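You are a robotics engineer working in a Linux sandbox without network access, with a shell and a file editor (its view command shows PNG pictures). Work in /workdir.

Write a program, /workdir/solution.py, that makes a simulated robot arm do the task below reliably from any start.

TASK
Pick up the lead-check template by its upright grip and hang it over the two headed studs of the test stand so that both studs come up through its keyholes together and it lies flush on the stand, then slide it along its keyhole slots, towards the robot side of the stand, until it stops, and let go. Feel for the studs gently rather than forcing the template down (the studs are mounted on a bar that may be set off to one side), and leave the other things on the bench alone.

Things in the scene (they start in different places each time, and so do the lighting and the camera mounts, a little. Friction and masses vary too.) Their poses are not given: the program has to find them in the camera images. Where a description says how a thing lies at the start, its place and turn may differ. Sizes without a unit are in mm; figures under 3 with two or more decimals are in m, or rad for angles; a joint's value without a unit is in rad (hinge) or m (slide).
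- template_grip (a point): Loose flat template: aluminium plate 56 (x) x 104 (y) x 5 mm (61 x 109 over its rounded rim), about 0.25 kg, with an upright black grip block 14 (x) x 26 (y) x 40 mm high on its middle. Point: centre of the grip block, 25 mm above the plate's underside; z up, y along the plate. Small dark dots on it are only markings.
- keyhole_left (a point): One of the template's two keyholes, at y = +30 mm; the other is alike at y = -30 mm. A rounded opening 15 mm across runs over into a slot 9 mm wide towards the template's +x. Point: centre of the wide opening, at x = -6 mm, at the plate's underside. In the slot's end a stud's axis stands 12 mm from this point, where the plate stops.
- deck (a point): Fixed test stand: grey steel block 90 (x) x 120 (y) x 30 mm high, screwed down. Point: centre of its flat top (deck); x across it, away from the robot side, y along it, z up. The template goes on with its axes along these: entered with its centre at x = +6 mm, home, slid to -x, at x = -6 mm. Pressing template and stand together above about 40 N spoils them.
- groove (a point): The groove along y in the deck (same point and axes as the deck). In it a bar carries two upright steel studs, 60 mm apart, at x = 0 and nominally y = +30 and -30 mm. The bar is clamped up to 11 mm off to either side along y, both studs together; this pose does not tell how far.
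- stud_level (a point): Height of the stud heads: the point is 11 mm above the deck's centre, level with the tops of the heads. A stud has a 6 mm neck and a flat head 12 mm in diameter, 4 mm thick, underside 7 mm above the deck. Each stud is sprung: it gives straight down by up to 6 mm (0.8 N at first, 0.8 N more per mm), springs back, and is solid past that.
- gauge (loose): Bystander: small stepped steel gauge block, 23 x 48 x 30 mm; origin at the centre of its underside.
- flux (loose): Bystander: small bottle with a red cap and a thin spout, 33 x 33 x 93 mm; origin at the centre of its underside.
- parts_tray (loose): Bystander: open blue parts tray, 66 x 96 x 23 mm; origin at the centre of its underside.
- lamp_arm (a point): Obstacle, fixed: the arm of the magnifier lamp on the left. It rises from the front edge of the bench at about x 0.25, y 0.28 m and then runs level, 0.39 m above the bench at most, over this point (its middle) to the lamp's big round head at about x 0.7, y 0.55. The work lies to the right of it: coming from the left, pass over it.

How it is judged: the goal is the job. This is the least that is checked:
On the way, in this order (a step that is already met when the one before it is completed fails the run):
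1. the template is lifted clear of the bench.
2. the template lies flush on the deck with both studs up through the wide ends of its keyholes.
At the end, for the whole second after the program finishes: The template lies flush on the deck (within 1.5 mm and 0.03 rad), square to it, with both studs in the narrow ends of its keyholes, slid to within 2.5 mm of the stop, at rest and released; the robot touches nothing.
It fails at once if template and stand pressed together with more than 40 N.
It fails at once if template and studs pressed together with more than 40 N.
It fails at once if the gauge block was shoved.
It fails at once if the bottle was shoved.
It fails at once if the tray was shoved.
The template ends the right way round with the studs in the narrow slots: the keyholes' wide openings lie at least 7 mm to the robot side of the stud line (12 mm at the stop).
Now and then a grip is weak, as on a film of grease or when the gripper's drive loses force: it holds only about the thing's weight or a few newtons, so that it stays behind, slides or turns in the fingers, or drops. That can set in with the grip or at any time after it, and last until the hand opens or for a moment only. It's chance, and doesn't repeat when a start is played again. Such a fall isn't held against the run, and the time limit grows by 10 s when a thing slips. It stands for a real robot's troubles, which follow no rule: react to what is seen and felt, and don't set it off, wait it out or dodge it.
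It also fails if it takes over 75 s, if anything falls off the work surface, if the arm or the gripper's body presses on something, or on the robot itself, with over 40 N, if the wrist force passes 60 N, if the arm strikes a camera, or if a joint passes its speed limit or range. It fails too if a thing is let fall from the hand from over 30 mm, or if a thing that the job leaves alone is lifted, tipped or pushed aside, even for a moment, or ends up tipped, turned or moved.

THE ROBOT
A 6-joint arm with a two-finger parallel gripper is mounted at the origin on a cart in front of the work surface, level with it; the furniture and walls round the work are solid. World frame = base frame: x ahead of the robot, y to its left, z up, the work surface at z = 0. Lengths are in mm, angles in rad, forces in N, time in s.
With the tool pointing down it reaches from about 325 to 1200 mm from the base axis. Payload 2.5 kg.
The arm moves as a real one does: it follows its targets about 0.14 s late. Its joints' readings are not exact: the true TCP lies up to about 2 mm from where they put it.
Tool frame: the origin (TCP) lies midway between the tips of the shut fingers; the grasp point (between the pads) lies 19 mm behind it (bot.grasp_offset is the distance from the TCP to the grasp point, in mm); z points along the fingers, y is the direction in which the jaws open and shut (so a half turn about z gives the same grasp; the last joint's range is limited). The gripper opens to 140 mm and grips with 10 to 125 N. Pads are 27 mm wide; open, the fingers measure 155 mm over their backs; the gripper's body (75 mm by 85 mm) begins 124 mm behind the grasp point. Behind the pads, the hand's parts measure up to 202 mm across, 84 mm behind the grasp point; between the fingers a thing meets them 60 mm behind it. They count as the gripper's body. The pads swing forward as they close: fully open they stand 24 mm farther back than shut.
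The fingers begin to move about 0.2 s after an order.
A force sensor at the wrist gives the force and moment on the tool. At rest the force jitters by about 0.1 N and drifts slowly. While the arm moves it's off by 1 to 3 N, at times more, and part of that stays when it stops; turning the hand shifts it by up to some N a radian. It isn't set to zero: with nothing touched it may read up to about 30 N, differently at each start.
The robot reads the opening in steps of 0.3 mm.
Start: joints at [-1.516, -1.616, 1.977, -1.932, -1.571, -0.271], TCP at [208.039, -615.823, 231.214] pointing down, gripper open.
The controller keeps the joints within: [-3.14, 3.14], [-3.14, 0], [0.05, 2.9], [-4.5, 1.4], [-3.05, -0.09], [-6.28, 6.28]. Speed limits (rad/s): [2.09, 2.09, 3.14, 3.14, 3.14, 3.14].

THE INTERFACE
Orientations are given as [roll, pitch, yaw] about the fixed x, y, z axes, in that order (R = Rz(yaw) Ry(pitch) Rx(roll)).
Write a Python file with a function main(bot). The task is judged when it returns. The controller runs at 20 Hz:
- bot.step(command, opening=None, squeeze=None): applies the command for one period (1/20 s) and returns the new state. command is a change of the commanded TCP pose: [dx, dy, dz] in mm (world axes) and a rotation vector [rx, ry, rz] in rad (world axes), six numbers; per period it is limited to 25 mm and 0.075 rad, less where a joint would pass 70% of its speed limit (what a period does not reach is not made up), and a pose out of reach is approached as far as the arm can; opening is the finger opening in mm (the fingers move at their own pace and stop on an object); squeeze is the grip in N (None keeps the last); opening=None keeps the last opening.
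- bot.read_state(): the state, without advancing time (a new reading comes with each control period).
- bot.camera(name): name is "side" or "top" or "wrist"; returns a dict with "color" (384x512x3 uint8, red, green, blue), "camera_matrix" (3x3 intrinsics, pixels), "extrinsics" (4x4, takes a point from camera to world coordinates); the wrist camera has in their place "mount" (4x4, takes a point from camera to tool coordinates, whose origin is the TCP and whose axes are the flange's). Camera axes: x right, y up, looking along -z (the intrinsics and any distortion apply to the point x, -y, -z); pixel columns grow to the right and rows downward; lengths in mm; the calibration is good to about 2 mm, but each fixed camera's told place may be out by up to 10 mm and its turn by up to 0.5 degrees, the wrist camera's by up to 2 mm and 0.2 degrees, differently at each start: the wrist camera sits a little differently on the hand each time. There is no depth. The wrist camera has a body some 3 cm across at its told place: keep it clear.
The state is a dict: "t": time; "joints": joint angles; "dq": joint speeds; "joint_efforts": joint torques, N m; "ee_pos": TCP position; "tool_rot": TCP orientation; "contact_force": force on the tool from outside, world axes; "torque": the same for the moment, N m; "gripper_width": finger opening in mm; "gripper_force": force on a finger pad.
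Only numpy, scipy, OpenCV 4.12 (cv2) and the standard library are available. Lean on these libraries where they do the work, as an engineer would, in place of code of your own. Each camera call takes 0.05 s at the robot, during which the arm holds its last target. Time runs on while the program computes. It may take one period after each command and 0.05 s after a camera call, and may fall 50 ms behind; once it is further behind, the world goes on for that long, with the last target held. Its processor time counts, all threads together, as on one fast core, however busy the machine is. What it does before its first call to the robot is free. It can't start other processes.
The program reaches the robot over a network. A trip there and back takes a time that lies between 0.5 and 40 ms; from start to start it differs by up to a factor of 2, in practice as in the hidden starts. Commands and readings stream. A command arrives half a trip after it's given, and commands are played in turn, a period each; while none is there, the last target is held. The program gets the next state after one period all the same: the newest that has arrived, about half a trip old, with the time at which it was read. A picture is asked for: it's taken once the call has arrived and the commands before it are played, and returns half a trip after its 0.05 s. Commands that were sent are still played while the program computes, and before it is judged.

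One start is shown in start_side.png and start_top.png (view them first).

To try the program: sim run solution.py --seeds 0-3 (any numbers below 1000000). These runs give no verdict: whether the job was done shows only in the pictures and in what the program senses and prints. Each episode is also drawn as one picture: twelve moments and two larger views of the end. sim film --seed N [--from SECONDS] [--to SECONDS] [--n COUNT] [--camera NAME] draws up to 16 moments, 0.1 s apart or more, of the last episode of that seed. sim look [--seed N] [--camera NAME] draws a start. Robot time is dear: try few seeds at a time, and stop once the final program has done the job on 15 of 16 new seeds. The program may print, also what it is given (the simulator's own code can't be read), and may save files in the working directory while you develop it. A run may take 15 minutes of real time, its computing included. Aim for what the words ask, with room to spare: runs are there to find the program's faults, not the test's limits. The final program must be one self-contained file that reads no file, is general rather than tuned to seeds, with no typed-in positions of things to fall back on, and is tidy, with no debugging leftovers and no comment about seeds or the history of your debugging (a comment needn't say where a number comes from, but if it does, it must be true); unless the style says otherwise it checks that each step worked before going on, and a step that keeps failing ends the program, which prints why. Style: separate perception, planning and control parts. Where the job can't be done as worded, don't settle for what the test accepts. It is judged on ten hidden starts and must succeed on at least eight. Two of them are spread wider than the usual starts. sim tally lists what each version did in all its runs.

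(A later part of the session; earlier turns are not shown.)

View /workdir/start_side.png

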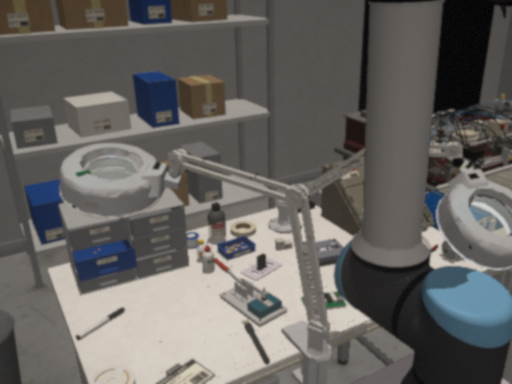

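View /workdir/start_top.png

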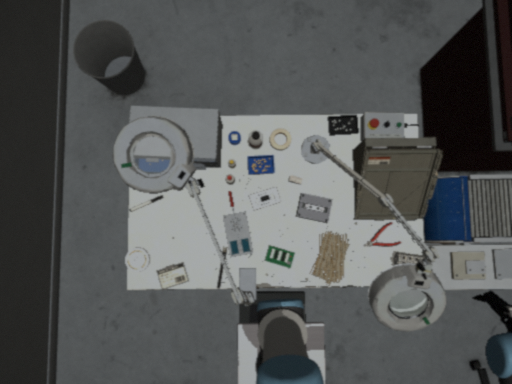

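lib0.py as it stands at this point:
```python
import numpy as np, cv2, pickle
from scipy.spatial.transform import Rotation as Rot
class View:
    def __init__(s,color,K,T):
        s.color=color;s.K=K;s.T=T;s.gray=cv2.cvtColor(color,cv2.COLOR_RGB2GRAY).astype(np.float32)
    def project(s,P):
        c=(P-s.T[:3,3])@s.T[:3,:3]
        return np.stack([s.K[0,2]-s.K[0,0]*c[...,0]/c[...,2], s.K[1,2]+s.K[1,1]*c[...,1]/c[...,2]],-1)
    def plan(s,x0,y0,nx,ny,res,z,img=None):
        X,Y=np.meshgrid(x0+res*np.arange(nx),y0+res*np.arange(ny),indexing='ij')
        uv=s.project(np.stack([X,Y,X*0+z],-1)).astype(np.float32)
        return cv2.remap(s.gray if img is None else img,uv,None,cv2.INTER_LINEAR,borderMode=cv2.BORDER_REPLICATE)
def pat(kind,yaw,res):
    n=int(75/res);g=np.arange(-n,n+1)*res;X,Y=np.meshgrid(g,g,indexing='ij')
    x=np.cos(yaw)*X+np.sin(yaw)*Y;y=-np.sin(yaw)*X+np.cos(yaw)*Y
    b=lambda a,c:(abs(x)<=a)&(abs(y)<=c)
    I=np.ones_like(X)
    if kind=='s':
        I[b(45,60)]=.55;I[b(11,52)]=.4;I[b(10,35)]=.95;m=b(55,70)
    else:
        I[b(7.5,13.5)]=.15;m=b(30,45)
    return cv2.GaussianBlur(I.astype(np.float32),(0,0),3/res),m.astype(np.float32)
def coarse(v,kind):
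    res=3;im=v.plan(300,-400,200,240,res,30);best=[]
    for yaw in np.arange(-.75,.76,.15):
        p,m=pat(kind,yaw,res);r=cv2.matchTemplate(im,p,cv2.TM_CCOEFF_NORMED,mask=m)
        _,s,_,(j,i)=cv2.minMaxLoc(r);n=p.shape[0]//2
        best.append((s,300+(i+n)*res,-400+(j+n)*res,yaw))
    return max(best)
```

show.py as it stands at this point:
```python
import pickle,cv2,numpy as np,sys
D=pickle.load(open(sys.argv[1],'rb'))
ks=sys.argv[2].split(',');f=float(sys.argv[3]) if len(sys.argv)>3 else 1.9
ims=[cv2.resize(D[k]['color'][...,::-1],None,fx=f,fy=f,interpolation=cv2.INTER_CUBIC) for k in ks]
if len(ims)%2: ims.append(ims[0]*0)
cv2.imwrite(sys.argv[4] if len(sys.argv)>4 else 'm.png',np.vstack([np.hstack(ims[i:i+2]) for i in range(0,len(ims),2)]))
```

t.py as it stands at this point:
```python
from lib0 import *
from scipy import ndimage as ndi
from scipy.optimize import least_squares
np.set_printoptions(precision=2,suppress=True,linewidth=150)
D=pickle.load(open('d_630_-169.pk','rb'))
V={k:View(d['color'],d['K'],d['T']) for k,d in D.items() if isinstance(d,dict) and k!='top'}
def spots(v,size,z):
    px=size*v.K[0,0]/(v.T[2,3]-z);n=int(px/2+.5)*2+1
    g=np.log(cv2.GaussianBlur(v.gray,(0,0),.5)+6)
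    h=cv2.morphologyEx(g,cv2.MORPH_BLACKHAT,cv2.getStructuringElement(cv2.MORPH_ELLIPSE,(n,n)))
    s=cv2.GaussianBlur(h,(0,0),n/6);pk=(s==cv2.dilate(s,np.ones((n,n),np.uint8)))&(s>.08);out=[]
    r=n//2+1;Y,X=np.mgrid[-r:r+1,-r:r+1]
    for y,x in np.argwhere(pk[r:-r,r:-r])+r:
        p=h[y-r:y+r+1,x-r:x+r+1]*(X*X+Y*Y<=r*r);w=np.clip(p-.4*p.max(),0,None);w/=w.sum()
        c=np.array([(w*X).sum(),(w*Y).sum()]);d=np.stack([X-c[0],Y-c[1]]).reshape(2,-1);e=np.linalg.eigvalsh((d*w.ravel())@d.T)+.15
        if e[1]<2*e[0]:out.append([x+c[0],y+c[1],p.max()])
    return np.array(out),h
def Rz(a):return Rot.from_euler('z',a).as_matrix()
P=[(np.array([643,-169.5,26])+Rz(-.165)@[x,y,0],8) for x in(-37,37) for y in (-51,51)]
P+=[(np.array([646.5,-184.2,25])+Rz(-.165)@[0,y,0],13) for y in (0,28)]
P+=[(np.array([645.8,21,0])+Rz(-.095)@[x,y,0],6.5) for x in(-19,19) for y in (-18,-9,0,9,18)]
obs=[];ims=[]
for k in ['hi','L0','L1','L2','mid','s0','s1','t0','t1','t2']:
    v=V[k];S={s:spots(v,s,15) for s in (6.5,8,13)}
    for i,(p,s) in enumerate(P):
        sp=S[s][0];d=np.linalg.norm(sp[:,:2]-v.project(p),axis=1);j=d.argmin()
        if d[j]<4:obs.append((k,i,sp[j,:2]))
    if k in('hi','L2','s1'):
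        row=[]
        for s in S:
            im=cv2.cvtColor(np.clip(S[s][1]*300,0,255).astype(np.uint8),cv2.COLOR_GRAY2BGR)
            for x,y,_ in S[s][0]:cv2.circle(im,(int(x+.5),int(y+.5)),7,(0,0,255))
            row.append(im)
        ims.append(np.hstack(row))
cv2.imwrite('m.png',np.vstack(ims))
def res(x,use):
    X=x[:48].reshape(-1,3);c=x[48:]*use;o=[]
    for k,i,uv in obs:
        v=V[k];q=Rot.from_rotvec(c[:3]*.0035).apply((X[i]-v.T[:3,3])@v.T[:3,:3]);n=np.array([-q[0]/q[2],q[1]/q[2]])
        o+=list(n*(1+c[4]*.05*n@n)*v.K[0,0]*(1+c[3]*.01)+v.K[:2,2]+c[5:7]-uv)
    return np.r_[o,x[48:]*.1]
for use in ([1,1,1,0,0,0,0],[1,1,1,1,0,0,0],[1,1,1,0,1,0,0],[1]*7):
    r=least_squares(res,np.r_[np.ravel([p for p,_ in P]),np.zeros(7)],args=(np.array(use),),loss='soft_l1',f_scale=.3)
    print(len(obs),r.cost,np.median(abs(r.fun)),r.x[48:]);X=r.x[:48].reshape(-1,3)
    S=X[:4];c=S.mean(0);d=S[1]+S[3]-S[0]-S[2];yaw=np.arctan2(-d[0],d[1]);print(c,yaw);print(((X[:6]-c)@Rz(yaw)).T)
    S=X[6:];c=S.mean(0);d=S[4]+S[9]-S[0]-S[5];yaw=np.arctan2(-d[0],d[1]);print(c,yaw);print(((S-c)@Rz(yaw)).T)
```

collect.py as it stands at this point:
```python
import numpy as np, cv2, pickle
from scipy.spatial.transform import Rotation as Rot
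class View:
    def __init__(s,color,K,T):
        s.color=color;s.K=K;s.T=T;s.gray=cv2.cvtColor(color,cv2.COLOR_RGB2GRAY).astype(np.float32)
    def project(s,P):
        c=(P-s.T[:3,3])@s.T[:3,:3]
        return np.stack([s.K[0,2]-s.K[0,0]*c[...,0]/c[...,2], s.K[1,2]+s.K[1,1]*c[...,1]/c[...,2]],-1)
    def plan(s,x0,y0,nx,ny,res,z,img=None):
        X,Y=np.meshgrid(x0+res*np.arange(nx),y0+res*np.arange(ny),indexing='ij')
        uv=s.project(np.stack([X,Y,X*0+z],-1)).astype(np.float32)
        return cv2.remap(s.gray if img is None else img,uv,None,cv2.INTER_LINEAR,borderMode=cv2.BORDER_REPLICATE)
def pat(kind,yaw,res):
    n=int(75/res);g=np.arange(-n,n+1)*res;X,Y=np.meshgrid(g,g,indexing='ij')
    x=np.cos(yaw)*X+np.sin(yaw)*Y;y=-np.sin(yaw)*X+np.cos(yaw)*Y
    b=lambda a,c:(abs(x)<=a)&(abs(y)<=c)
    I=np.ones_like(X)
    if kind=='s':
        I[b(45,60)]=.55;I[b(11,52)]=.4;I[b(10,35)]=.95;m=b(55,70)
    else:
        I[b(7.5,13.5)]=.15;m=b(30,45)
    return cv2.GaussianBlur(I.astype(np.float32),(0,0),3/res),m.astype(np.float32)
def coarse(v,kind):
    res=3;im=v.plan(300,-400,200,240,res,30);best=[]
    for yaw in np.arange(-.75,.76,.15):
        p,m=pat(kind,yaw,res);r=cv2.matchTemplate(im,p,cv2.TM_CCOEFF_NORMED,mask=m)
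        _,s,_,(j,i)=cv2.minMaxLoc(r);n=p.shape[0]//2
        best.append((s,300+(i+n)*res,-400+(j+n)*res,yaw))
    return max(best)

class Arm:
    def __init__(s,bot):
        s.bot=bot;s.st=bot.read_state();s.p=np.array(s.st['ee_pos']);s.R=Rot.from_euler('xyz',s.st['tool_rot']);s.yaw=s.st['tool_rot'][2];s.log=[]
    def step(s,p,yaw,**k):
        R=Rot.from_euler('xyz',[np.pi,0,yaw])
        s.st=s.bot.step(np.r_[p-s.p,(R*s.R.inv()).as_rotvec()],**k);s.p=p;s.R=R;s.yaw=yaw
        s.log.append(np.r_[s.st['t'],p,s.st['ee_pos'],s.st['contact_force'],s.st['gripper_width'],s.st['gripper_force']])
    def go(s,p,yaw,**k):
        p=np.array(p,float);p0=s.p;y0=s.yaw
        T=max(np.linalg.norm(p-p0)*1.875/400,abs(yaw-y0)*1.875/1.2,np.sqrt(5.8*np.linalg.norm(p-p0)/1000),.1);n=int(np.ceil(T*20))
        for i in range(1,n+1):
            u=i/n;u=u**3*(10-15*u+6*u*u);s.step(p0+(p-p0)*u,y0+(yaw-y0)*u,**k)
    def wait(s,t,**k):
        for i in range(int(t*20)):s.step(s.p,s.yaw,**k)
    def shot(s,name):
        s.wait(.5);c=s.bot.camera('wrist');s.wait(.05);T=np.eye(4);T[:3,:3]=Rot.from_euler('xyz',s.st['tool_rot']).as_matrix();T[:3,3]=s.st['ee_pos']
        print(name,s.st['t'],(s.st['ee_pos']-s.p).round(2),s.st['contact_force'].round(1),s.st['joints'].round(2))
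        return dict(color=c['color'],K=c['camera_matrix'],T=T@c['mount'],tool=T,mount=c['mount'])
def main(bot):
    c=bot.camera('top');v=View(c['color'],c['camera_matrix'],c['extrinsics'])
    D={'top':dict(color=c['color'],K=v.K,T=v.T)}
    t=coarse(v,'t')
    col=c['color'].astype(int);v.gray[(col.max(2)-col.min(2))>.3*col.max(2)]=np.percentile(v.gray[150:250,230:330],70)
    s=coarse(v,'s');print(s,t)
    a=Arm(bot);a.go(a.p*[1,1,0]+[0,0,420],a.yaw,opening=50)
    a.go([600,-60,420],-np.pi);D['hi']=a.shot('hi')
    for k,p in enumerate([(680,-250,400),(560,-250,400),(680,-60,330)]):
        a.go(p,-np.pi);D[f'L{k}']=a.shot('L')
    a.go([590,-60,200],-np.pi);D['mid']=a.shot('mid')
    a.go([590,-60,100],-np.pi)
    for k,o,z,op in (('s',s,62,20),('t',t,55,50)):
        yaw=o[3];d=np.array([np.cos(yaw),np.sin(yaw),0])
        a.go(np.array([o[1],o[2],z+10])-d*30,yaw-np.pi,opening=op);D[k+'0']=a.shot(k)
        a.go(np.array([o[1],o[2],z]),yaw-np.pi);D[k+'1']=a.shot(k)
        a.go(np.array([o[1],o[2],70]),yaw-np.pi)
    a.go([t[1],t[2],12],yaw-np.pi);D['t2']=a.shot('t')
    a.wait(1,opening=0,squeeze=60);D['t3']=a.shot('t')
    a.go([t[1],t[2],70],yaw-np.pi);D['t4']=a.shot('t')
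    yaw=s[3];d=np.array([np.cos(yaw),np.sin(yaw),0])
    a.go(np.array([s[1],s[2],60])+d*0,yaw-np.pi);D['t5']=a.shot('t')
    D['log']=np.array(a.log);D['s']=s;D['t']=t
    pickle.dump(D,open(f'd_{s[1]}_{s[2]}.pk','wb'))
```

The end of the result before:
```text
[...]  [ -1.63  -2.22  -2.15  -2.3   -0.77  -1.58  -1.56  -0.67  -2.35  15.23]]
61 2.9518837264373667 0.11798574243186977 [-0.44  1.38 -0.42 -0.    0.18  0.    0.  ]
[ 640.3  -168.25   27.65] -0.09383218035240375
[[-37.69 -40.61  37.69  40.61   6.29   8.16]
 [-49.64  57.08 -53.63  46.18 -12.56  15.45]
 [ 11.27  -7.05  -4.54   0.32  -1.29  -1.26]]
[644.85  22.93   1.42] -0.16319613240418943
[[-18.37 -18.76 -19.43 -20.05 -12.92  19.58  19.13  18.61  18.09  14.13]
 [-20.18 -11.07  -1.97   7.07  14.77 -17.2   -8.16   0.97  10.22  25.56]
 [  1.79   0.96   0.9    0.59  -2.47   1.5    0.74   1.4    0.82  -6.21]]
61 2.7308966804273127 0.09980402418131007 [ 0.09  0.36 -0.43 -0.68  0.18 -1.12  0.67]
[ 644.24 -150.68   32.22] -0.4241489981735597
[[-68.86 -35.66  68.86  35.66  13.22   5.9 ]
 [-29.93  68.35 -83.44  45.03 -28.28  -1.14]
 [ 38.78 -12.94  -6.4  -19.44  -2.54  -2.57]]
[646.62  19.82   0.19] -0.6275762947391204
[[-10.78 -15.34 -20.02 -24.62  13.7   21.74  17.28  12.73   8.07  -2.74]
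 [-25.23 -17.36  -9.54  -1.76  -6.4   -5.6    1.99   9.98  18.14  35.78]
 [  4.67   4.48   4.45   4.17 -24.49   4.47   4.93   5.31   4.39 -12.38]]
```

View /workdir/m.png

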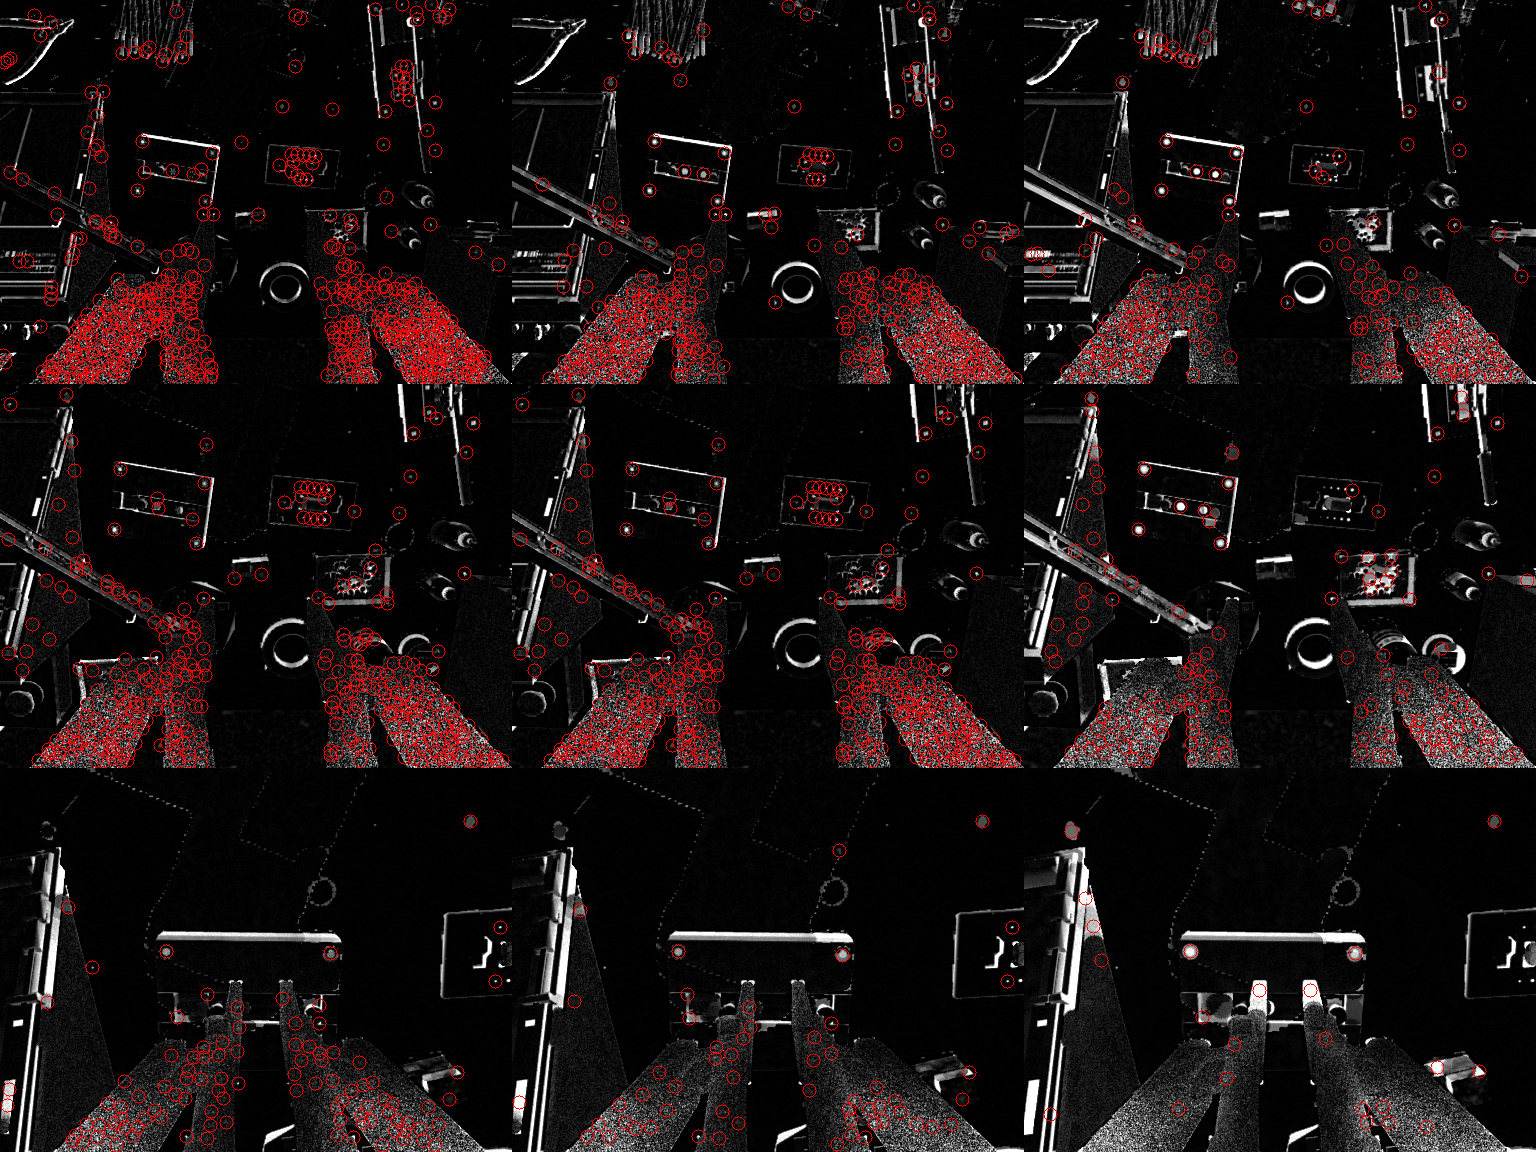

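```bash
cd /workdir; sed -i 's/\[643,-169.5,26\]/[647,-180,27]/; s/for x in(-37,37)/for x in(-36,36)/; s/\[645.8,21,0\])+Rz(-.095)/[645.4,21,1])+Rz(-.095)/; s/np.ones((n,n),np.uint8)))&/np.ones((n\/\/4*2+1,)*2,np.uint8)))\&/; s/r=n\/\/2+1;/r=n\/\/2;/' t.py; python3 t.py
```

```text
92 5.884016194632245 0.10958199256003809 [-0.67  1.34 -0.22  0.    0.    0.    0.  ]
[ 645.29 -178.41   29.06] -0.16091584882542498
[[-37.14 -37.02  37.14  37.02   0.03   0.04]
 [-50.8   51.19 -51.24  50.86  -3.04  25.03]
 [  0.49   0.52  -1.52   0.5   -2.48  -2.45]]
[640.96  21.77   2.98] 0.2911429094189775
[[-21.83 -18.22 -14.87 -11.49 -30.9   13.44  16.77  20.46  24.13  22.5 ]
 [ -9.98  -1.65   6.79  15.16  23.51 -24.28 -15.97  -7.32   1.26  12.47]
 [  1.15   0.38   0.4    0.21 -11.67   1.46   1.73   1.28   0.2    4.87]]
92 5.871607770593217 0.1065317545565847 [-0.67  1.32 -0.22 -0.07  0.    0.    0.  ]
[ 645.23 -178.44   29.33] -0.16121388775387796
[[-37.13 -37.03  37.13  37.03   0.01   0.01]
 [-50.8   51.19 -51.25  50.87  -3.06  25.01]
 [  0.52   0.47  -1.41   0.43  -2.39  -2.36]]
[643.13  25.28   4.29] -0.022220649418595553
[[-19.84 -18.99 -18.42 -17.79 -21.57  18.11  18.72  19.54  20.39  19.84]
 [-19.79 -10.76  -1.7    7.29  37.4  -22.52 -13.59  -4.26   5.06  22.87]
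 [  0.09  -0.6   -0.57  -0.75  12.97   0.39   0.66   0.4   -0.79 -11.8 ]]
92 5.691304271927892 0.1084833731353001 [-0.61  1.35 -0.24 -0.    0.18  0.    0.  ]
[ 645.55 -178.41   28.45] -0.16143415988165086
[[-37.14 -37.07  37.14  37.07  -0.03  -0.05]
 [-50.88  51.2  -51.19  50.87  -3.03  25.03]
 [  0.59   0.61  -1.35   0.16  -2.14  -2.07]]
[643.42  22.95   2.21] -0.00891269692156294
[[-20.02 -19.03 -18.29 -17.51 -18.83  17.93  18.69  19.7   20.62  16.74]
 [-17.18  -8.13   0.97   9.99  21.83 -20.32 -11.39  -1.93   7.18  18.99]
 [  1.03   0.28   0.2   -0.1   -5.66   1.11   1.29   0.5    0.14   1.19]]
92 5.616047425094214 0.11065569233232964 [-0.51  1.84 -0.22 -0.12  0.24  0.83  0.12]
[ 645.56 -178.5    28.46] -0.1622185021260005
[[-37.15 -37.14  37.15  37.14  -0.13  -0.19]
 [-50.91  51.25 -51.19  50.85  -3.05  25.01]
 [  0.7    0.63  -1.18  -0.14  -1.77  -1.6 ]]
[643.91  22.38   3.36] -0.09347415642678548
[[-19.13 -18.95 -18.98 -18.97 -14.17  18.93  18.94  19.1   19.26  13.97]
 [-18.36  -9.26  -0.15   8.9   17.2  -18.3   -9.33   0.11   9.33  19.87]
 [  0.31  -0.3   -0.36  -0.64  -2.4    0.46   0.61   0.17  -0.44   2.59]]
```

```bash
cd /workdir; time (for s in $(seq 39 130); do sim look --seed $s --camera top >/dev/null; done); cat > t2.py <<'E'
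from lib0 import *
D=pickle.load(open('d_630_-169.pk','rb'))['top']
ref=cv2.cvtColor(D['color'],cv2.COLOR_RGB2GRAY)
sift=cv2.SIFT_create();m=np.zeros_like(ref);m[105:290,130:400]=255;m[150:230,220:345]=0
up=lambda a:cv2.resize(a,None,fx=2,fy=2,interpolation=cv2.INTER_CUBIC)
k0,d0=sift.detectAndCompute(up(ref),up(m));out=[]
for s in range(1,131):
    c=cv2.imread(f'pics/look_{s}.png')[...,::-1].copy();g=cv2.cvtColor(c,cv2.COLOR_RGB2GRAY)
    k,d=sift.detectAndCompute(up(g),None);M=[a for a,b in cv2.BFMatcher().knnMatch(d0,d,k=2) if a.distance<.75*b.distance]
    A,_=cv2.estimateAffinePartial2D(np.array([k[a.trainIdx].pt for a in M])/2,np.array([k0[a.queryIdx].pt for a in M])/2,ransacReprojThreshold=1)
    c=cv2.warpAffine(c,A,(512,384));v=View(c,D['K'],D['T']);t=coarse(v,'t')
    col=c.astype(int);v.gray[(col.max(2)-col.min(2))>.3*col.max(2)]=np.percentile(v.gray[150:250,230:330],70)
    st=coarse(v,'s');r=[s]
    for o in (st,t):
        x,y=o[1]+15.5,o[2]-7;r+=[x,y,o[3],(x-747)*-.598+(y+185)*.802]
    out.append(r)
out=np.array(out);np.set_printoptions(precision=2,suppress=True,linewidth=150)
print(out.min(0),out.max(0));print(out[out[:,4].argsort()[:14]]);print(out[out[:,8].argsort()[:8]]);np.save('dist.npy',out)
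print(out[np.abs(out[:,7]).argsort()[-6:]])
E
python3 t2.py
```

```text
[   1.    453.5  -332.     -0.6   -15.94  498.5  -200.     -0.45   72.6 ] [130.   699.5   40.     0.3  288.93 651.5   46.     0.45 301.4 ]
[[ 106.    576.5  -332.     -0.15  -15.94  564.5  -185.     -0.3   109.13]
 [ 123.    576.5  -332.     -0.15  -15.94  558.5   -26.     -0.3   240.24]
 [  95.    576.5  -332.     -0.15  -15.94  609.5  -197.      0.     72.6 ]
 [  68.    576.5  -332.     -0.15  -15.94  582.5    -2.      0.15  245.14]
 [  11.    573.5  -332.      0.    -14.14  549.5  -125.      0.    166.22]
 [  52.    573.5  -332.     -0.15  -14.14  567.5    31.      0.    280.57]
 [ 102.    654.5  -200.      0.     43.28  573.5   -44.     -0.45  216.84]
 [ 125.    615.5  -200.      0.15   66.61  603.5   -14.      0.    222.95]
 [ 117.    453.5  -320.     -0.6    67.24  591.5   -23.     -0.15  222.91]
 [   4.    645.5  -176.     -0.15   67.91  645.5    10.      0.    217.09]
 [ 129.    630.5  -185.      0.     69.67  573.5   -26.      0.15  231.27]
 [  75.    633.5  -182.      0.15   70.28  600.5    37.      0.    265.65]
 [   1.    615.5  -188.      0.     76.23  582.5    37.      0.15  276.42]
 [  82.    630.5  -176.     -0.15   76.89  522.5     7.     -0.15  288.24]]
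[[  95.    576.5  -332.     -0.15  -15.94  609.5  -197.      0.     72.6 ]
 [  54.    501.5   -41.     -0.15  262.3   612.5  -194.      0.     73.21]
 [  91.    573.5    22.      0.15  269.77  624.5  -185.      0.3    73.25]
 [  74.    549.5    28.      0.    288.93  651.5  -158.      0.3    78.76]
 [ 124.    612.5     1.      0.    229.6   603.5  -191.      0.     81.  ]
 [  35.    573.5    16.      0.15  264.95  621.5  -176.     -0.3    82.27]
 [ 120.    558.5   -23.     -0.15  242.65  588.5  -200.     -0.3    82.75]
 [  62.    630.5    37.      0.15  247.71  615.5  -179.     -0.3    83.45]]
[[ 102.    654.5  -200.      0.     43.28  573.5   -44.     -0.45  216.84]
 [  92.    576.5  -194.     -0.3    94.74  564.5   -23.     -0.45  239.06]
 [  96.    588.5  -158.      0.15  116.44  624.5   -11.     -0.45  212.8 ]
 [  51.    642.5   -11.      0.15  202.04  573.5  -155.      0.45  127.81]
 [  47.    615.5  -173.      0.15   88.26  612.5    46.      0.45  265.69]
 [  31.    585.5  -164.     -0.15  113.42  624.5    -5.      0.45  217.62]]

real	3m11.720s
user	0m2.441s
sys	0m0.624s
```

```bash
cd /workdir; python3 - <<'E'
s=open('collect.py').read()
i=s.index("def main(bot)")
s=s[:i]+'''def main(bot):
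    D={};a=Arm(bot);a.go(a.p*[1,1,0]+[0,0,450],a.yaw,opening=140)
    for k,p in enumerate([(400,-400,450),(430,-280,450),(520,-330,450),(480,40,500),(430,160,500),(560,240,500),(640,120,500)]):
        a.go(p,-np.pi);D[f'L{k}']=a.shot('L')
    a.go([620,-50,300],-np.pi,opening=26);D['hi']=a.shot('hi')
    a.go([600,-50,120],-np.pi);D['lo']=a.shot('lo')
    for n in ('top','side'):
        c=bot.camera(n);D[n]=dict(color=c['color'],K=c['camera_matrix'],T=c['extrinsics'])
    print(a.st)
    pickle.dump(D,open('lamps.pk','wb'))
'''
open('collect2.py','w').write(s)
E
sim run collect2.py --seeds 102; python3 show.py lamps.pk L0,L1,L2,hi 2 m.png;python3 show.py lamps.pk L3,L4,L5,L6 2 m2.png;python3 show.py lamps.pk top,side 2 m3.png
```

View /workdir/m.png

View /workdir/m2.png

View /workdir/m3.png

```text
seed 102: ran (19.84 s)
  peaks (forces smoothed over 0.04 s; joint_speed as a share of its limit): {'wrist_N': 1.53, 'joint_speed': 0.46}
  printed:
    L 4.7667 [-0.01 -0.05  0.04] [ 5.6 -3.5 -0.5] [-1.1  -1.82  1.76 -1.51 -1.57  2.04]
    L 6.2417 [-0.04 -0.01  0.  ] [ 5.  -3.5 -0.8] [-0.92 -1.91  1.82 -1.48 -1.57  2.22]
    L 7.675 [-0.03 -0.09  0.  ] [ 5.5 -3.2 -0.4] [-0.85 -1.73  1.69 -1.53 -1.57  2.29]
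    L 10.1083 [-0.01  0.   -0.01] [ 5.3 -3.1 -0.6] [-0.29 -1.96  1.76 -1.37 -1.57  2.86]
    L 11.6417 [-0.03 -0.02  0.04] [ 5.5 -3.5 -0.5] [-0.03 -2.    1.78 -1.36 -1.57  3.11]
    L 13.2167 [-0.03 -0.06 -0.  ] [ 4.9 -3.5 -0.7] [ 0.12 -1.74  1.61 -1.44 -1.57  3.26]
    L 14.8 [ 0.01 -0.03  0.04] [ 5.4 -3.3 -0.7] [-0.09 -1.67  1.55 -1.45 -1.57  3.06]
    hi 16.6833 [-0.01 -0.02  0.01] [ 5.  -3.3 -0.6] [-0.36 -1.7   1.93 -1.8  -1.57  2.78]
    lo 18.3667 [-0.04 -0.04  0.02] [ 5.  -3.7 -0.3] [-0.38 -1.61  2.19 -2.15 -1.57  2.77]
    {'t': 18.3667, 'joints': array([-0.37641469, -1.60518013,  2.18574138, -2.1512846 , -1.57078854,
            2.76523159]), 'dq': array([-1.44728752e-04,  2.48070617e-04, -6.34079084e-05, -1.11532451e-04,
            2.34855651e-04,  4.76371130e-04]), 'joint_efforts': array([-1.57468702e-02, -3.73113876e+01, -4.03380907e+01, -4.25107154e+00,
            2.24720107e-02, -8.29257121e-03]), 'ee_pos': array([599.95572131, -50.03722164, 120.02323398]), 'tool_rot': array([ 3.14155858e+00, -6.50126845e-05,  3.14153903e+00]), 'contact_force': array([ 5.01379649, -3.73295482, -0.2577959 ]), 'torque': array([-0.01391704, -0.02788049,  0.01153995]), 'gripper_force': 0.0, 'gripper_width': 26.158}
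seed 102 drawn, picture: /workdir/pics/film_4_102.png
1 run
```

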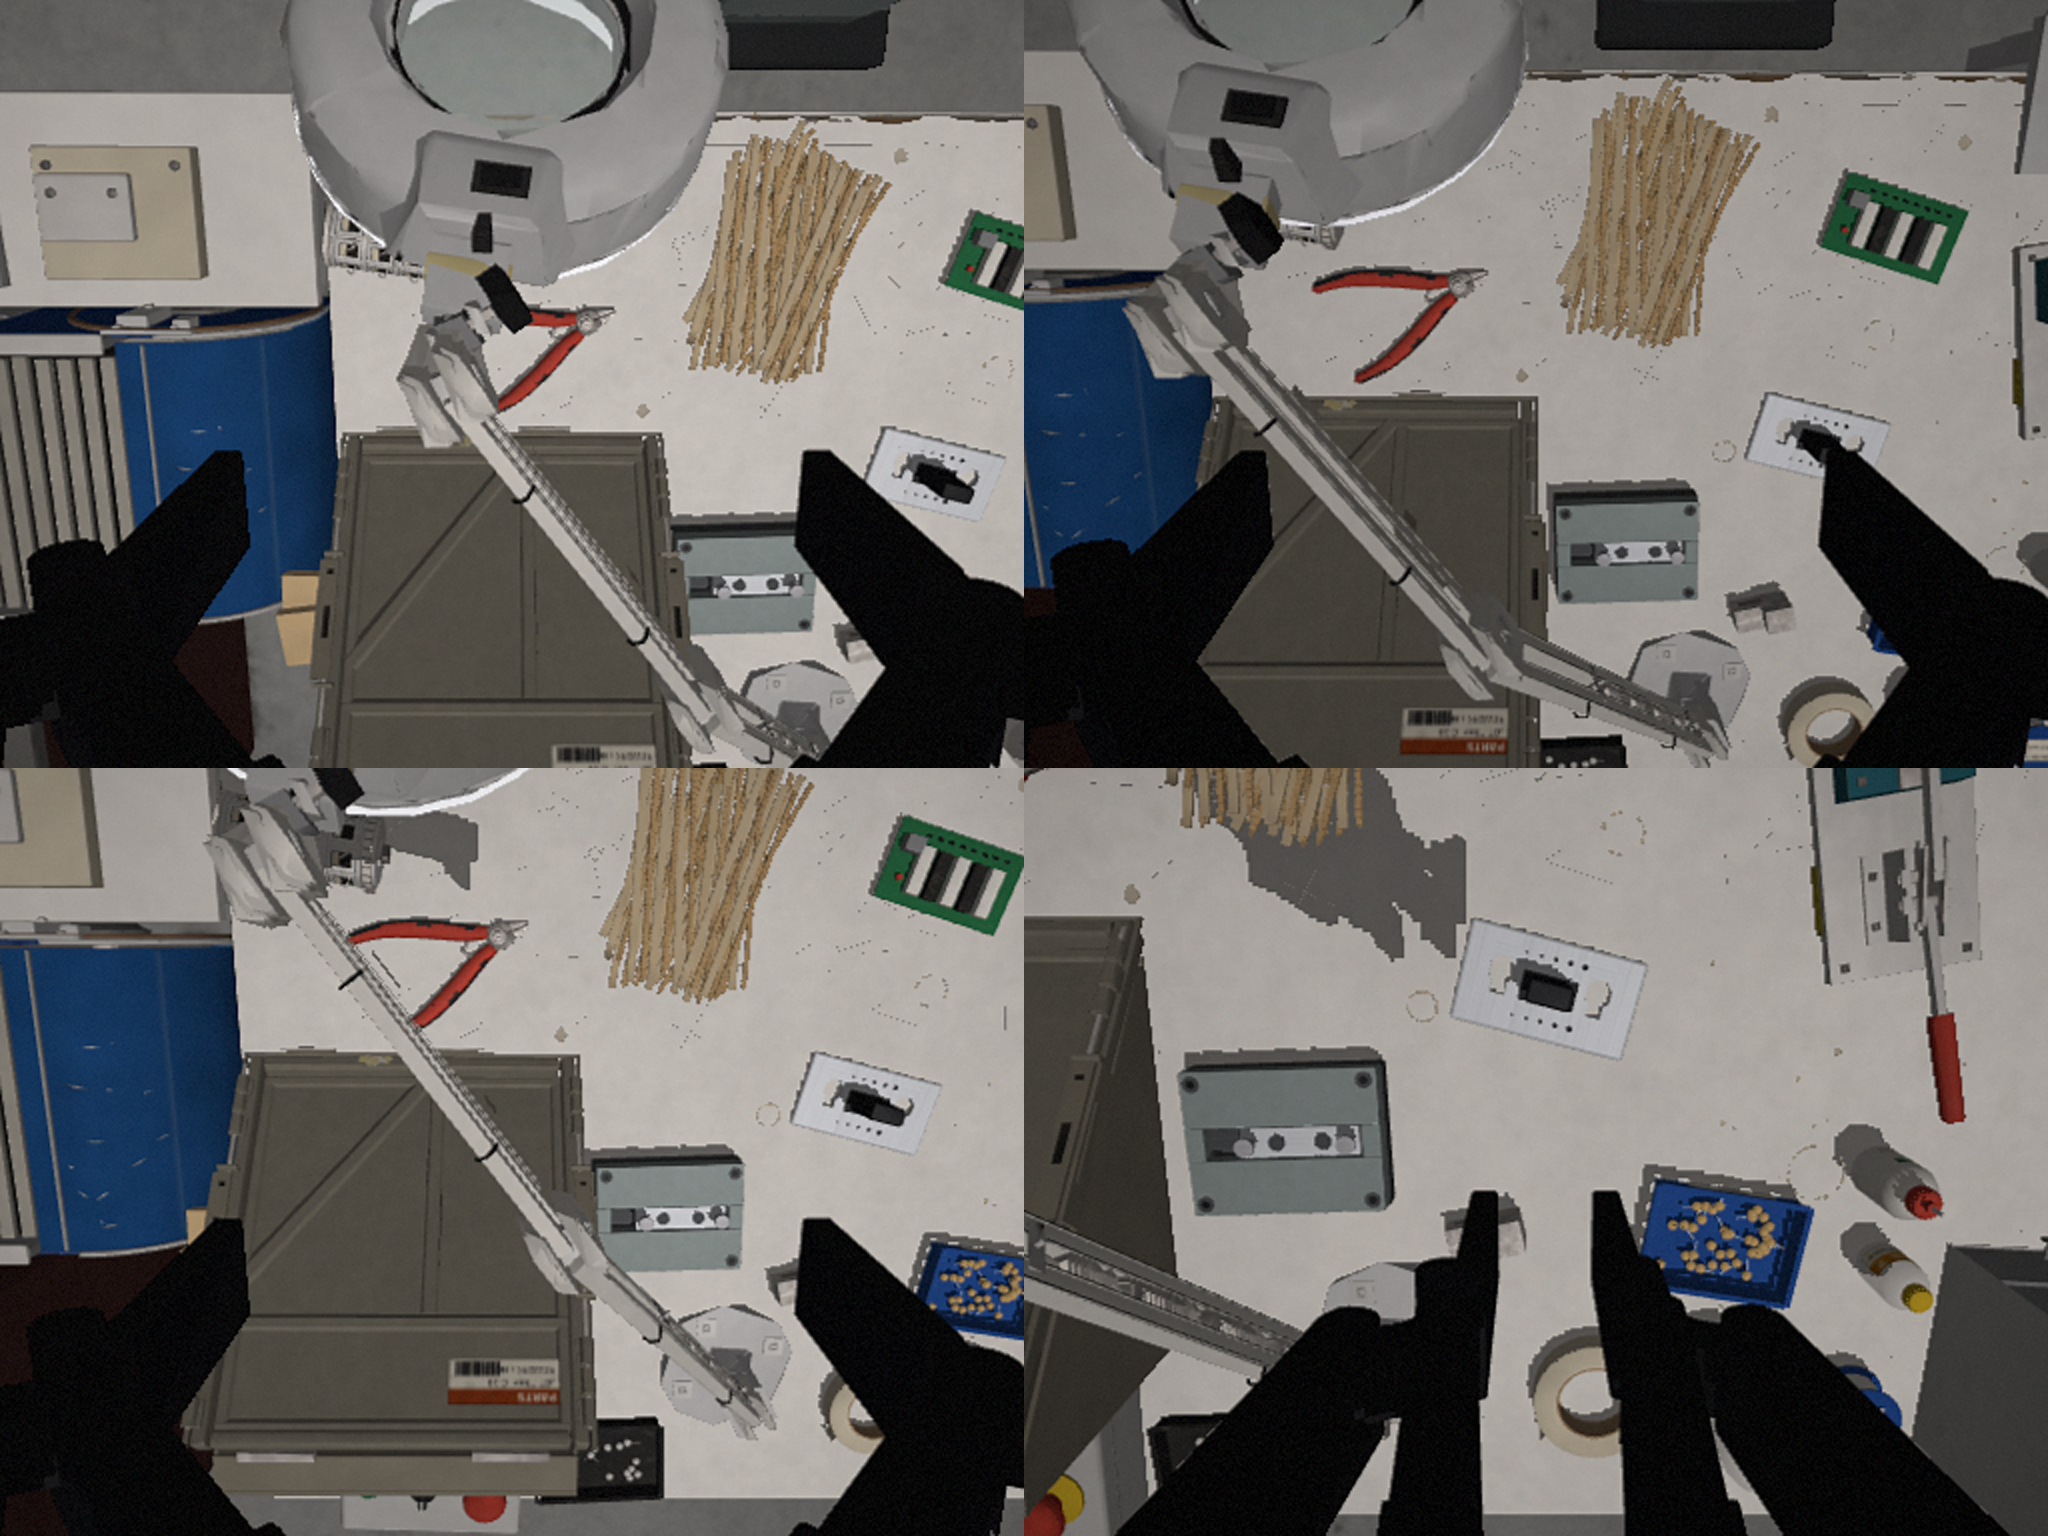

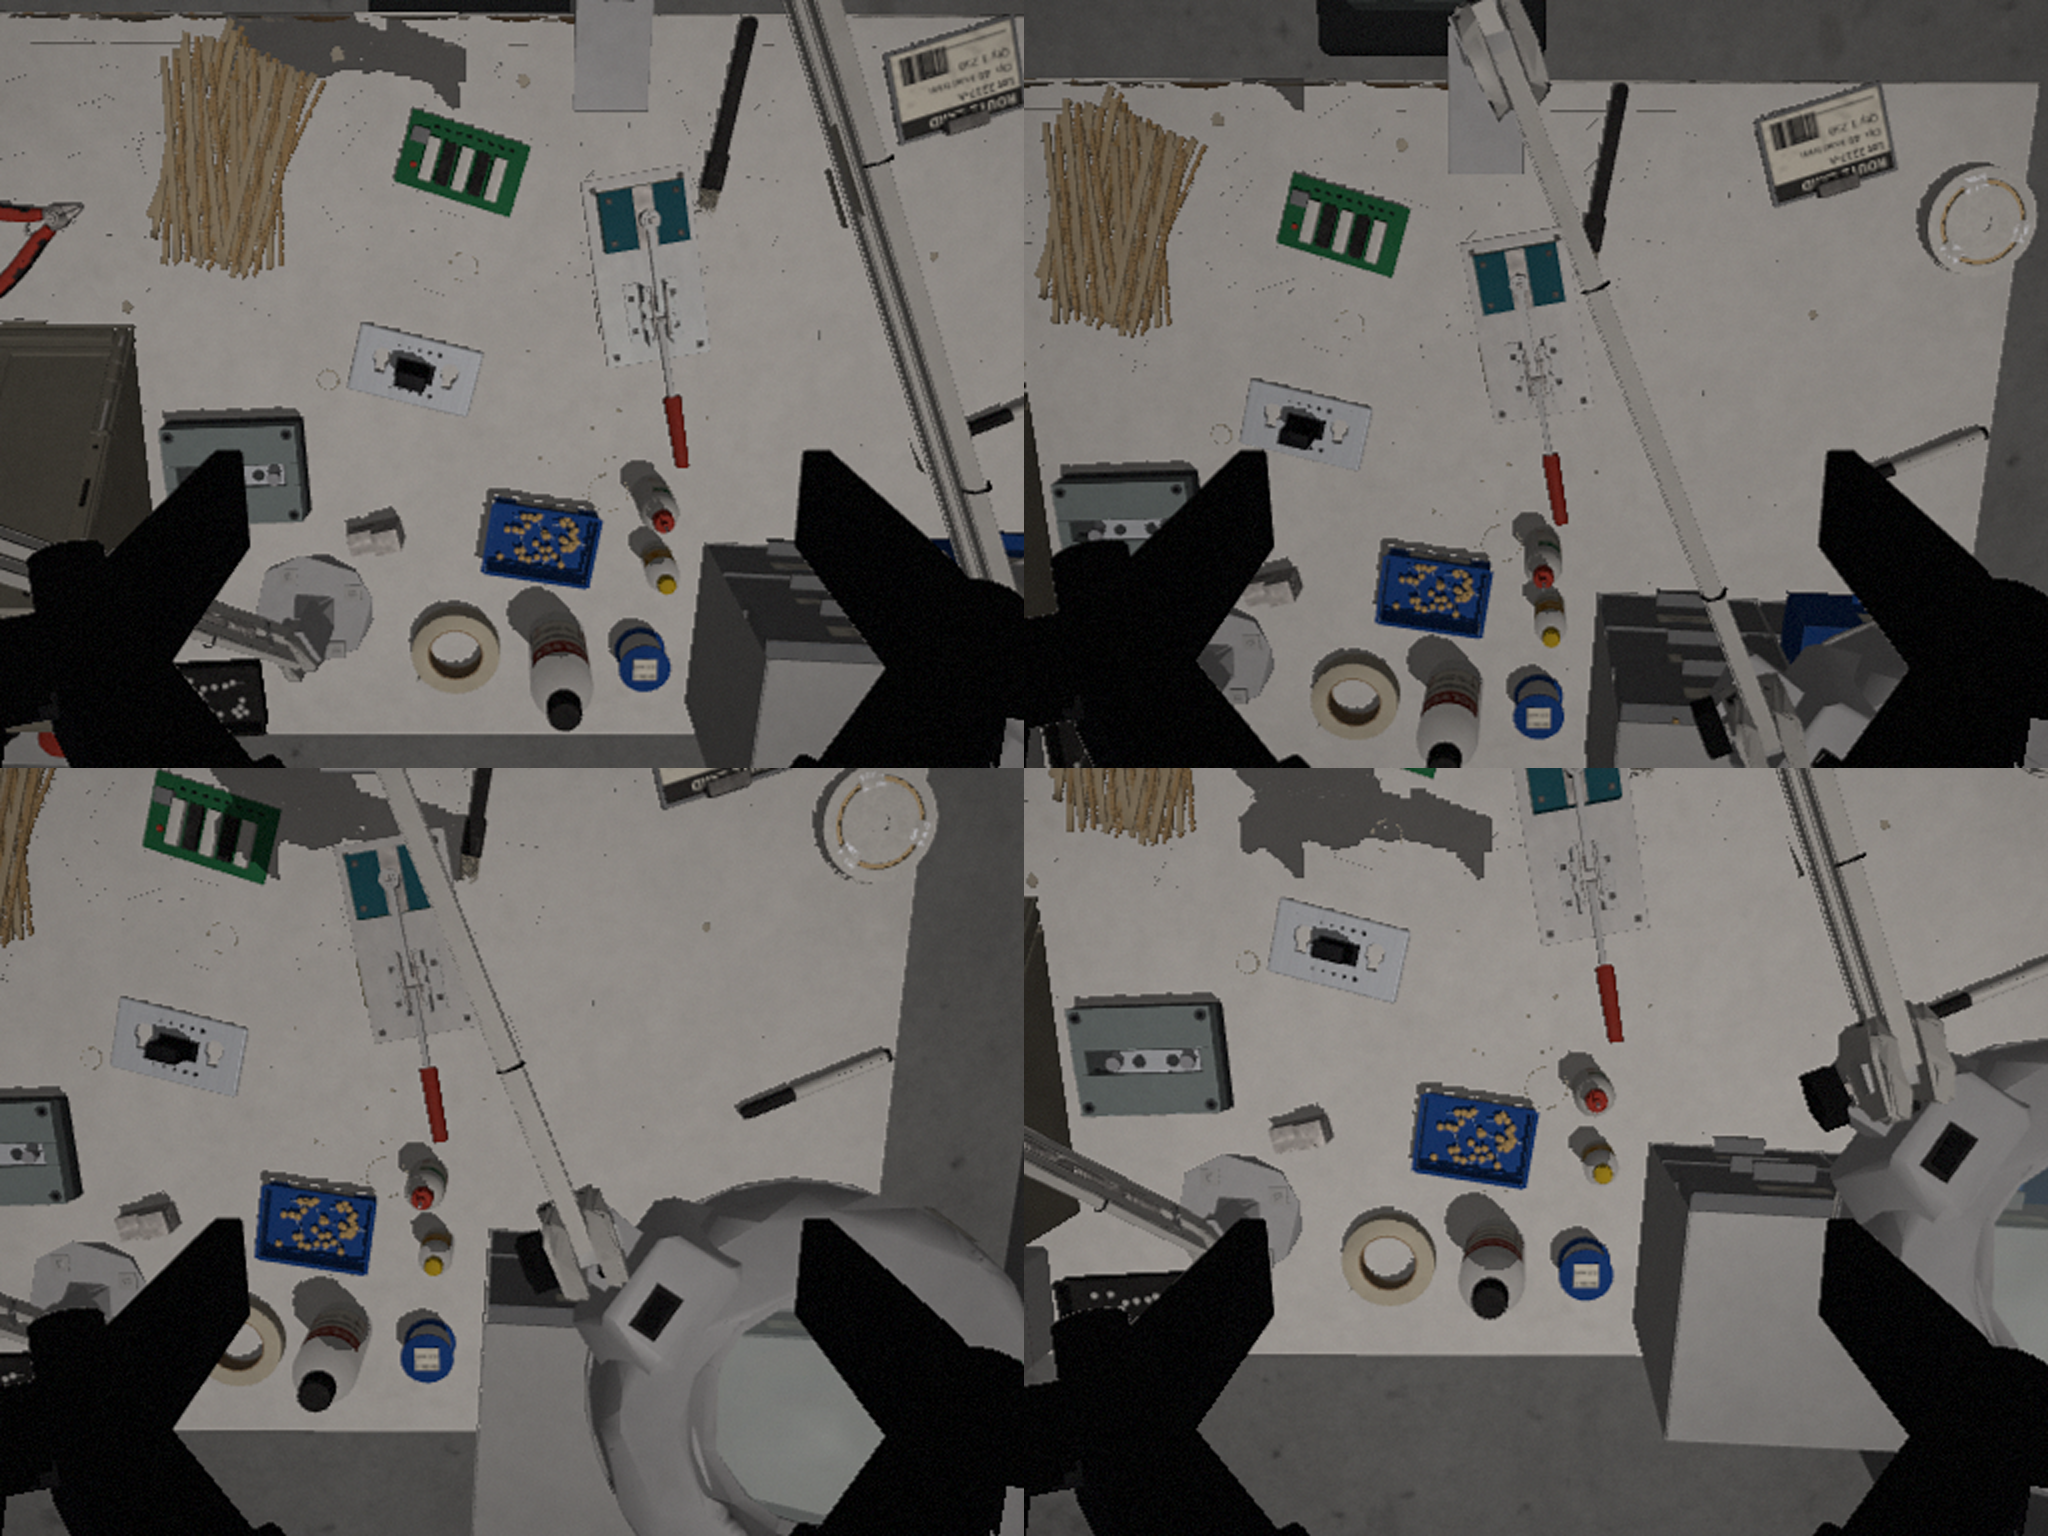

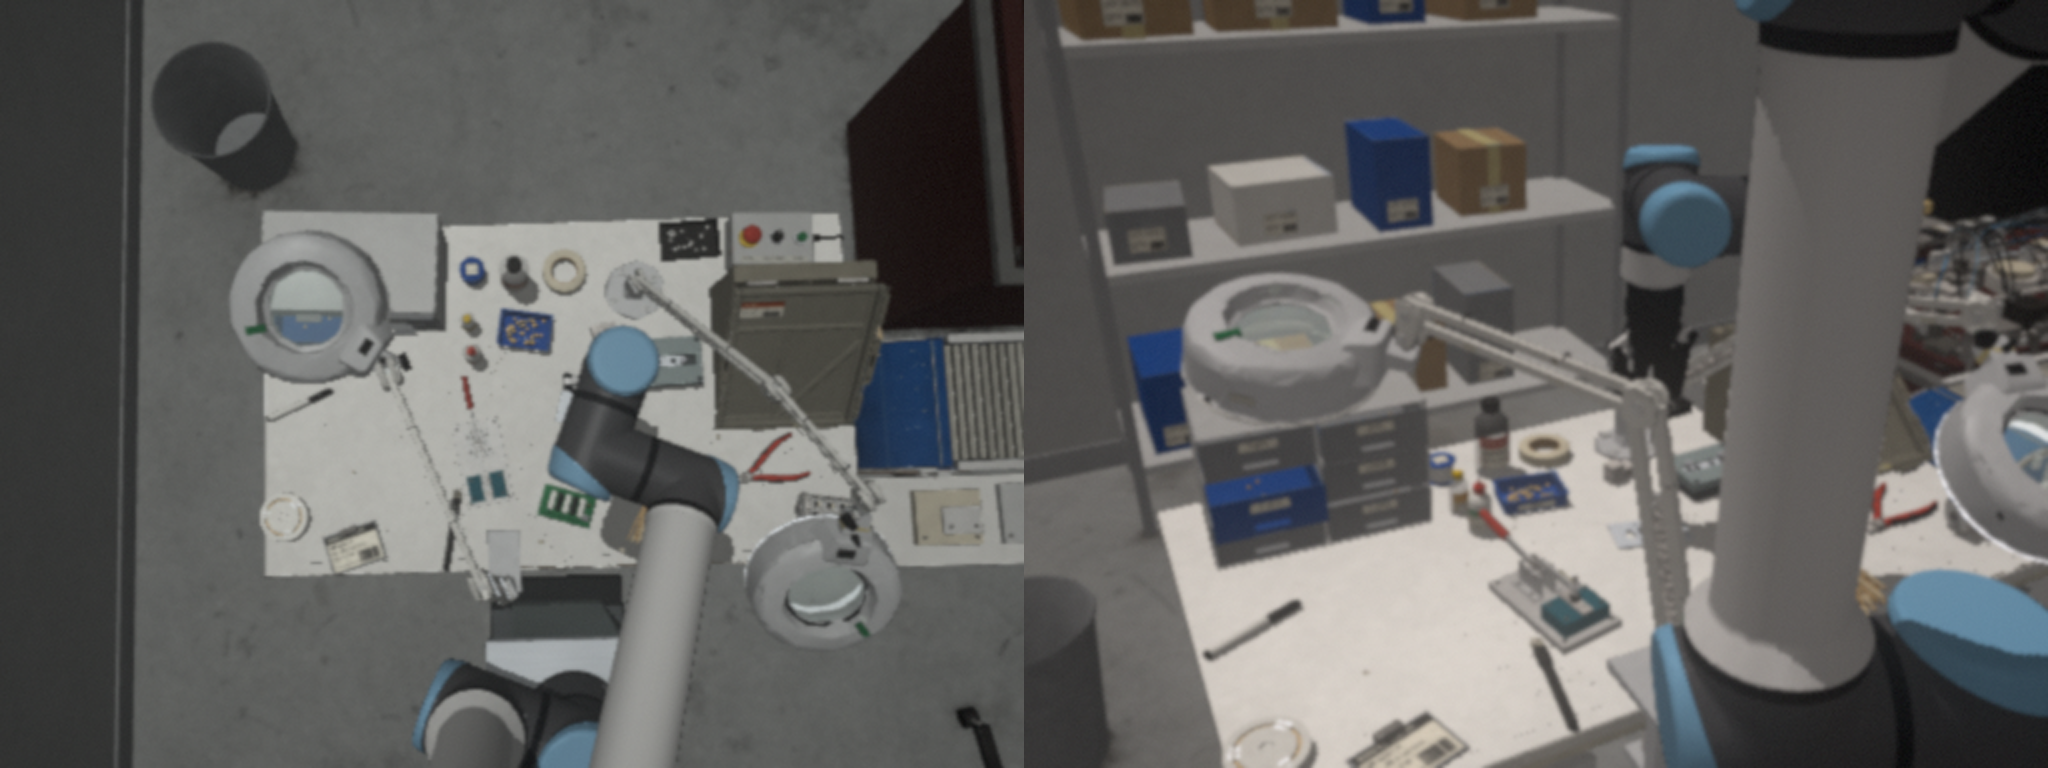

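```bash
cd /workdir; cat > t3.py <<'E'
from lib0 import *
np.set_printoptions(precision=1,suppress=True,linewidth=150)
D=pickle.load(open('lamps.pk','rb'))
V={k:View(d['color'],d['K'],d['T']) for k,d in D.items() if isinstance(d,dict)}
def ray(k,u,v):
    u=(u%1024)/2-.25;v=(v%768)/2-.25
    d=V[k].T[:3,:3]@(np.linalg.solve(V[k].K,[u,v,1])*[1,-1,-1]);return V[k].T[:3,3],d/np.linalg.norm(d)
def tri(**o):
    A=np.zeros((3,3));b=np.zeros(3);L=[]
    for k,(u,v) in o.items():
        c,d=ray(k,u,v);M=np.eye(3)-np.outer(d,d);A+=M;b+=M@c;L.append((M,c))
    p=np.linalg.solve(A,b);return p,np.array([np.linalg.norm(M@(p-c)) for M,c in L])
def at(k,u,v,z):
    c,d=ray(k,u,v);return c+d*(z-c[2])/d[2]
print('L clip1',tri(L3=(885,161),L4=(1596,290)))
print('L clip2',tri(L3=(982,490),L4=(1714,597),L5=(511,1069),L6=(1857,860)))
print('L knob',tri(L4=(1710,728),L5=(540,1262),L6=(1826,1100)))
print('L label',tri(L5=(657,1312),L6=(1950,1152)))
print('L elbow',[at('L4',u,v,385) for u,v in[(1490,15),(1455,20),(1530,0),(1505,115),(1548,90)]],tri(top=(490,585),side=(1645,395)))
print('R clip1',tri(L0=(522,497),L1=(1264,430),L2=(349,981)))
print('R clip2',tri(L0=(637,640),L1=(1400,580),L2=(485,1155)))
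print('R clip3',tri(L0=(763,758),L1=(1582,714),L2=(651,1339)))
print('R clip4',tri(L1=(1668,744),L2=(723,1403)))
print('R knob',tri(L0=(502,298),L1=(1250,228)))
print('R label',tri(L0=(501,178),L1=(1255,107)))
print('R head edge',tri(L0=(728,50),L1=(1528,40)),tri(L0=(665,215),L1=(1440,185)),tri(L0=(632,50),L1=(1420,5)),tri(top=(750,575),side=(1945,440)))
print('top: stand/lampbase',at('top',702,383,30),at('top',634,288,10),at('hi',1205,1205,30))
print('wrist top',at('top',623,360,540),'rear',at('top',577,474,481),'rear edges',at('top',550,452,481),at('top',607,492,481),'w1 end',at('top',735,497,481))
print('box',tri(L0=(662,433),L1=(1537,397),L2=(580,1055),hi=(1141,917)),tri(L0=(680,560),L1=(1543,518),L2=(592,1168),hi=(1098,1062)))
print('lever',tri(L3=(682,462),L4=(1560,520),L5=(438,1137),L6=(1615,1038)),tri(L3=(650,218),L4=(1520,283),L5=(390,877)))
E
python3 t3.py
```

```text
L clip1 (array([397. , 181.6, 385.5]), array([0., 0.]))
L clip2 (array([531.6, 236.9, 387.8]), array([0.3, 1.2, 0.6, 1.3]))
L knob (array([633. , 250.6, 340. ]), array([1.6, 0.9, 0.7]))
L label (array([655.9, 308. , 346.7]), array([0.2, 0.2]))
L elbow [array([294.6, 140.3, 385. ]), array([296.3, 127.3, 385. ]), array([289.4, 155.2, 385. ]), array([330. , 145.6, 385. ]), array([321., 162., 385.])] (array([311.9, 135.3, 367.2]), array([1.4, 1.4]))
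R clip1 (array([ 457.3, -397.6,  330.9]), array([0.5, 0.1, 0.4]))
R clip2 (array([ 530.6, -344. ,  324. ]), array([0.6, 0.3, 0.4]))
R clip3 (array([ 654.4, -255.1,  248.6]), array([0.3, 0.1, 0.3]))
R clip4 (array([ 756.8, -184.1,  142.4]), array([1., 1.]))
R knob (array([ 375.4, -406.6,  300.1]), array([0.3, 0.3]))
R label (array([ 323.9, -407.1,  278.4]), array([0.3, 0.3]))
R head edge (array([ 270.6, -285.5,  183.8]), array([12.4, 12.4])) (array([ 350.1, -327.8,  250.2]), array([7.9, 7.9])) (array([ 265. , -340.5,  205.7]), array([4.2, 4.2])) (array([ 296.7, -271.8,  231. ]), array([4.4, 4.4]))
top: stand/lampbase [ 626.6 -252.3   30. ] [ 815.1 -136.4   10. ] [ 699.6 -253.6   30. ]
wrist top [607.1 -44.  540. ] rear [467.1  14.4 481. ] rear edges [496.6  48.6 481. ] [442.9 -23.6 481. ] w1 end [ 432.2 -188.3  481. ]
box (array([ 529.6, -278.7,   17.5]), array([0.3, 1.1, 1.2, 0.2])) (array([ 601.6, -275. ,   94.3]), array([2.2, 1.4, 1.7, 0.7]))
lever (array([637.4, 180.4,  61.3]), array([1. , 0.7, 0.3, 0.9])) (array([438.4, 147. ,  54.6]), array([0.4, 0.6, 0.8]))
```

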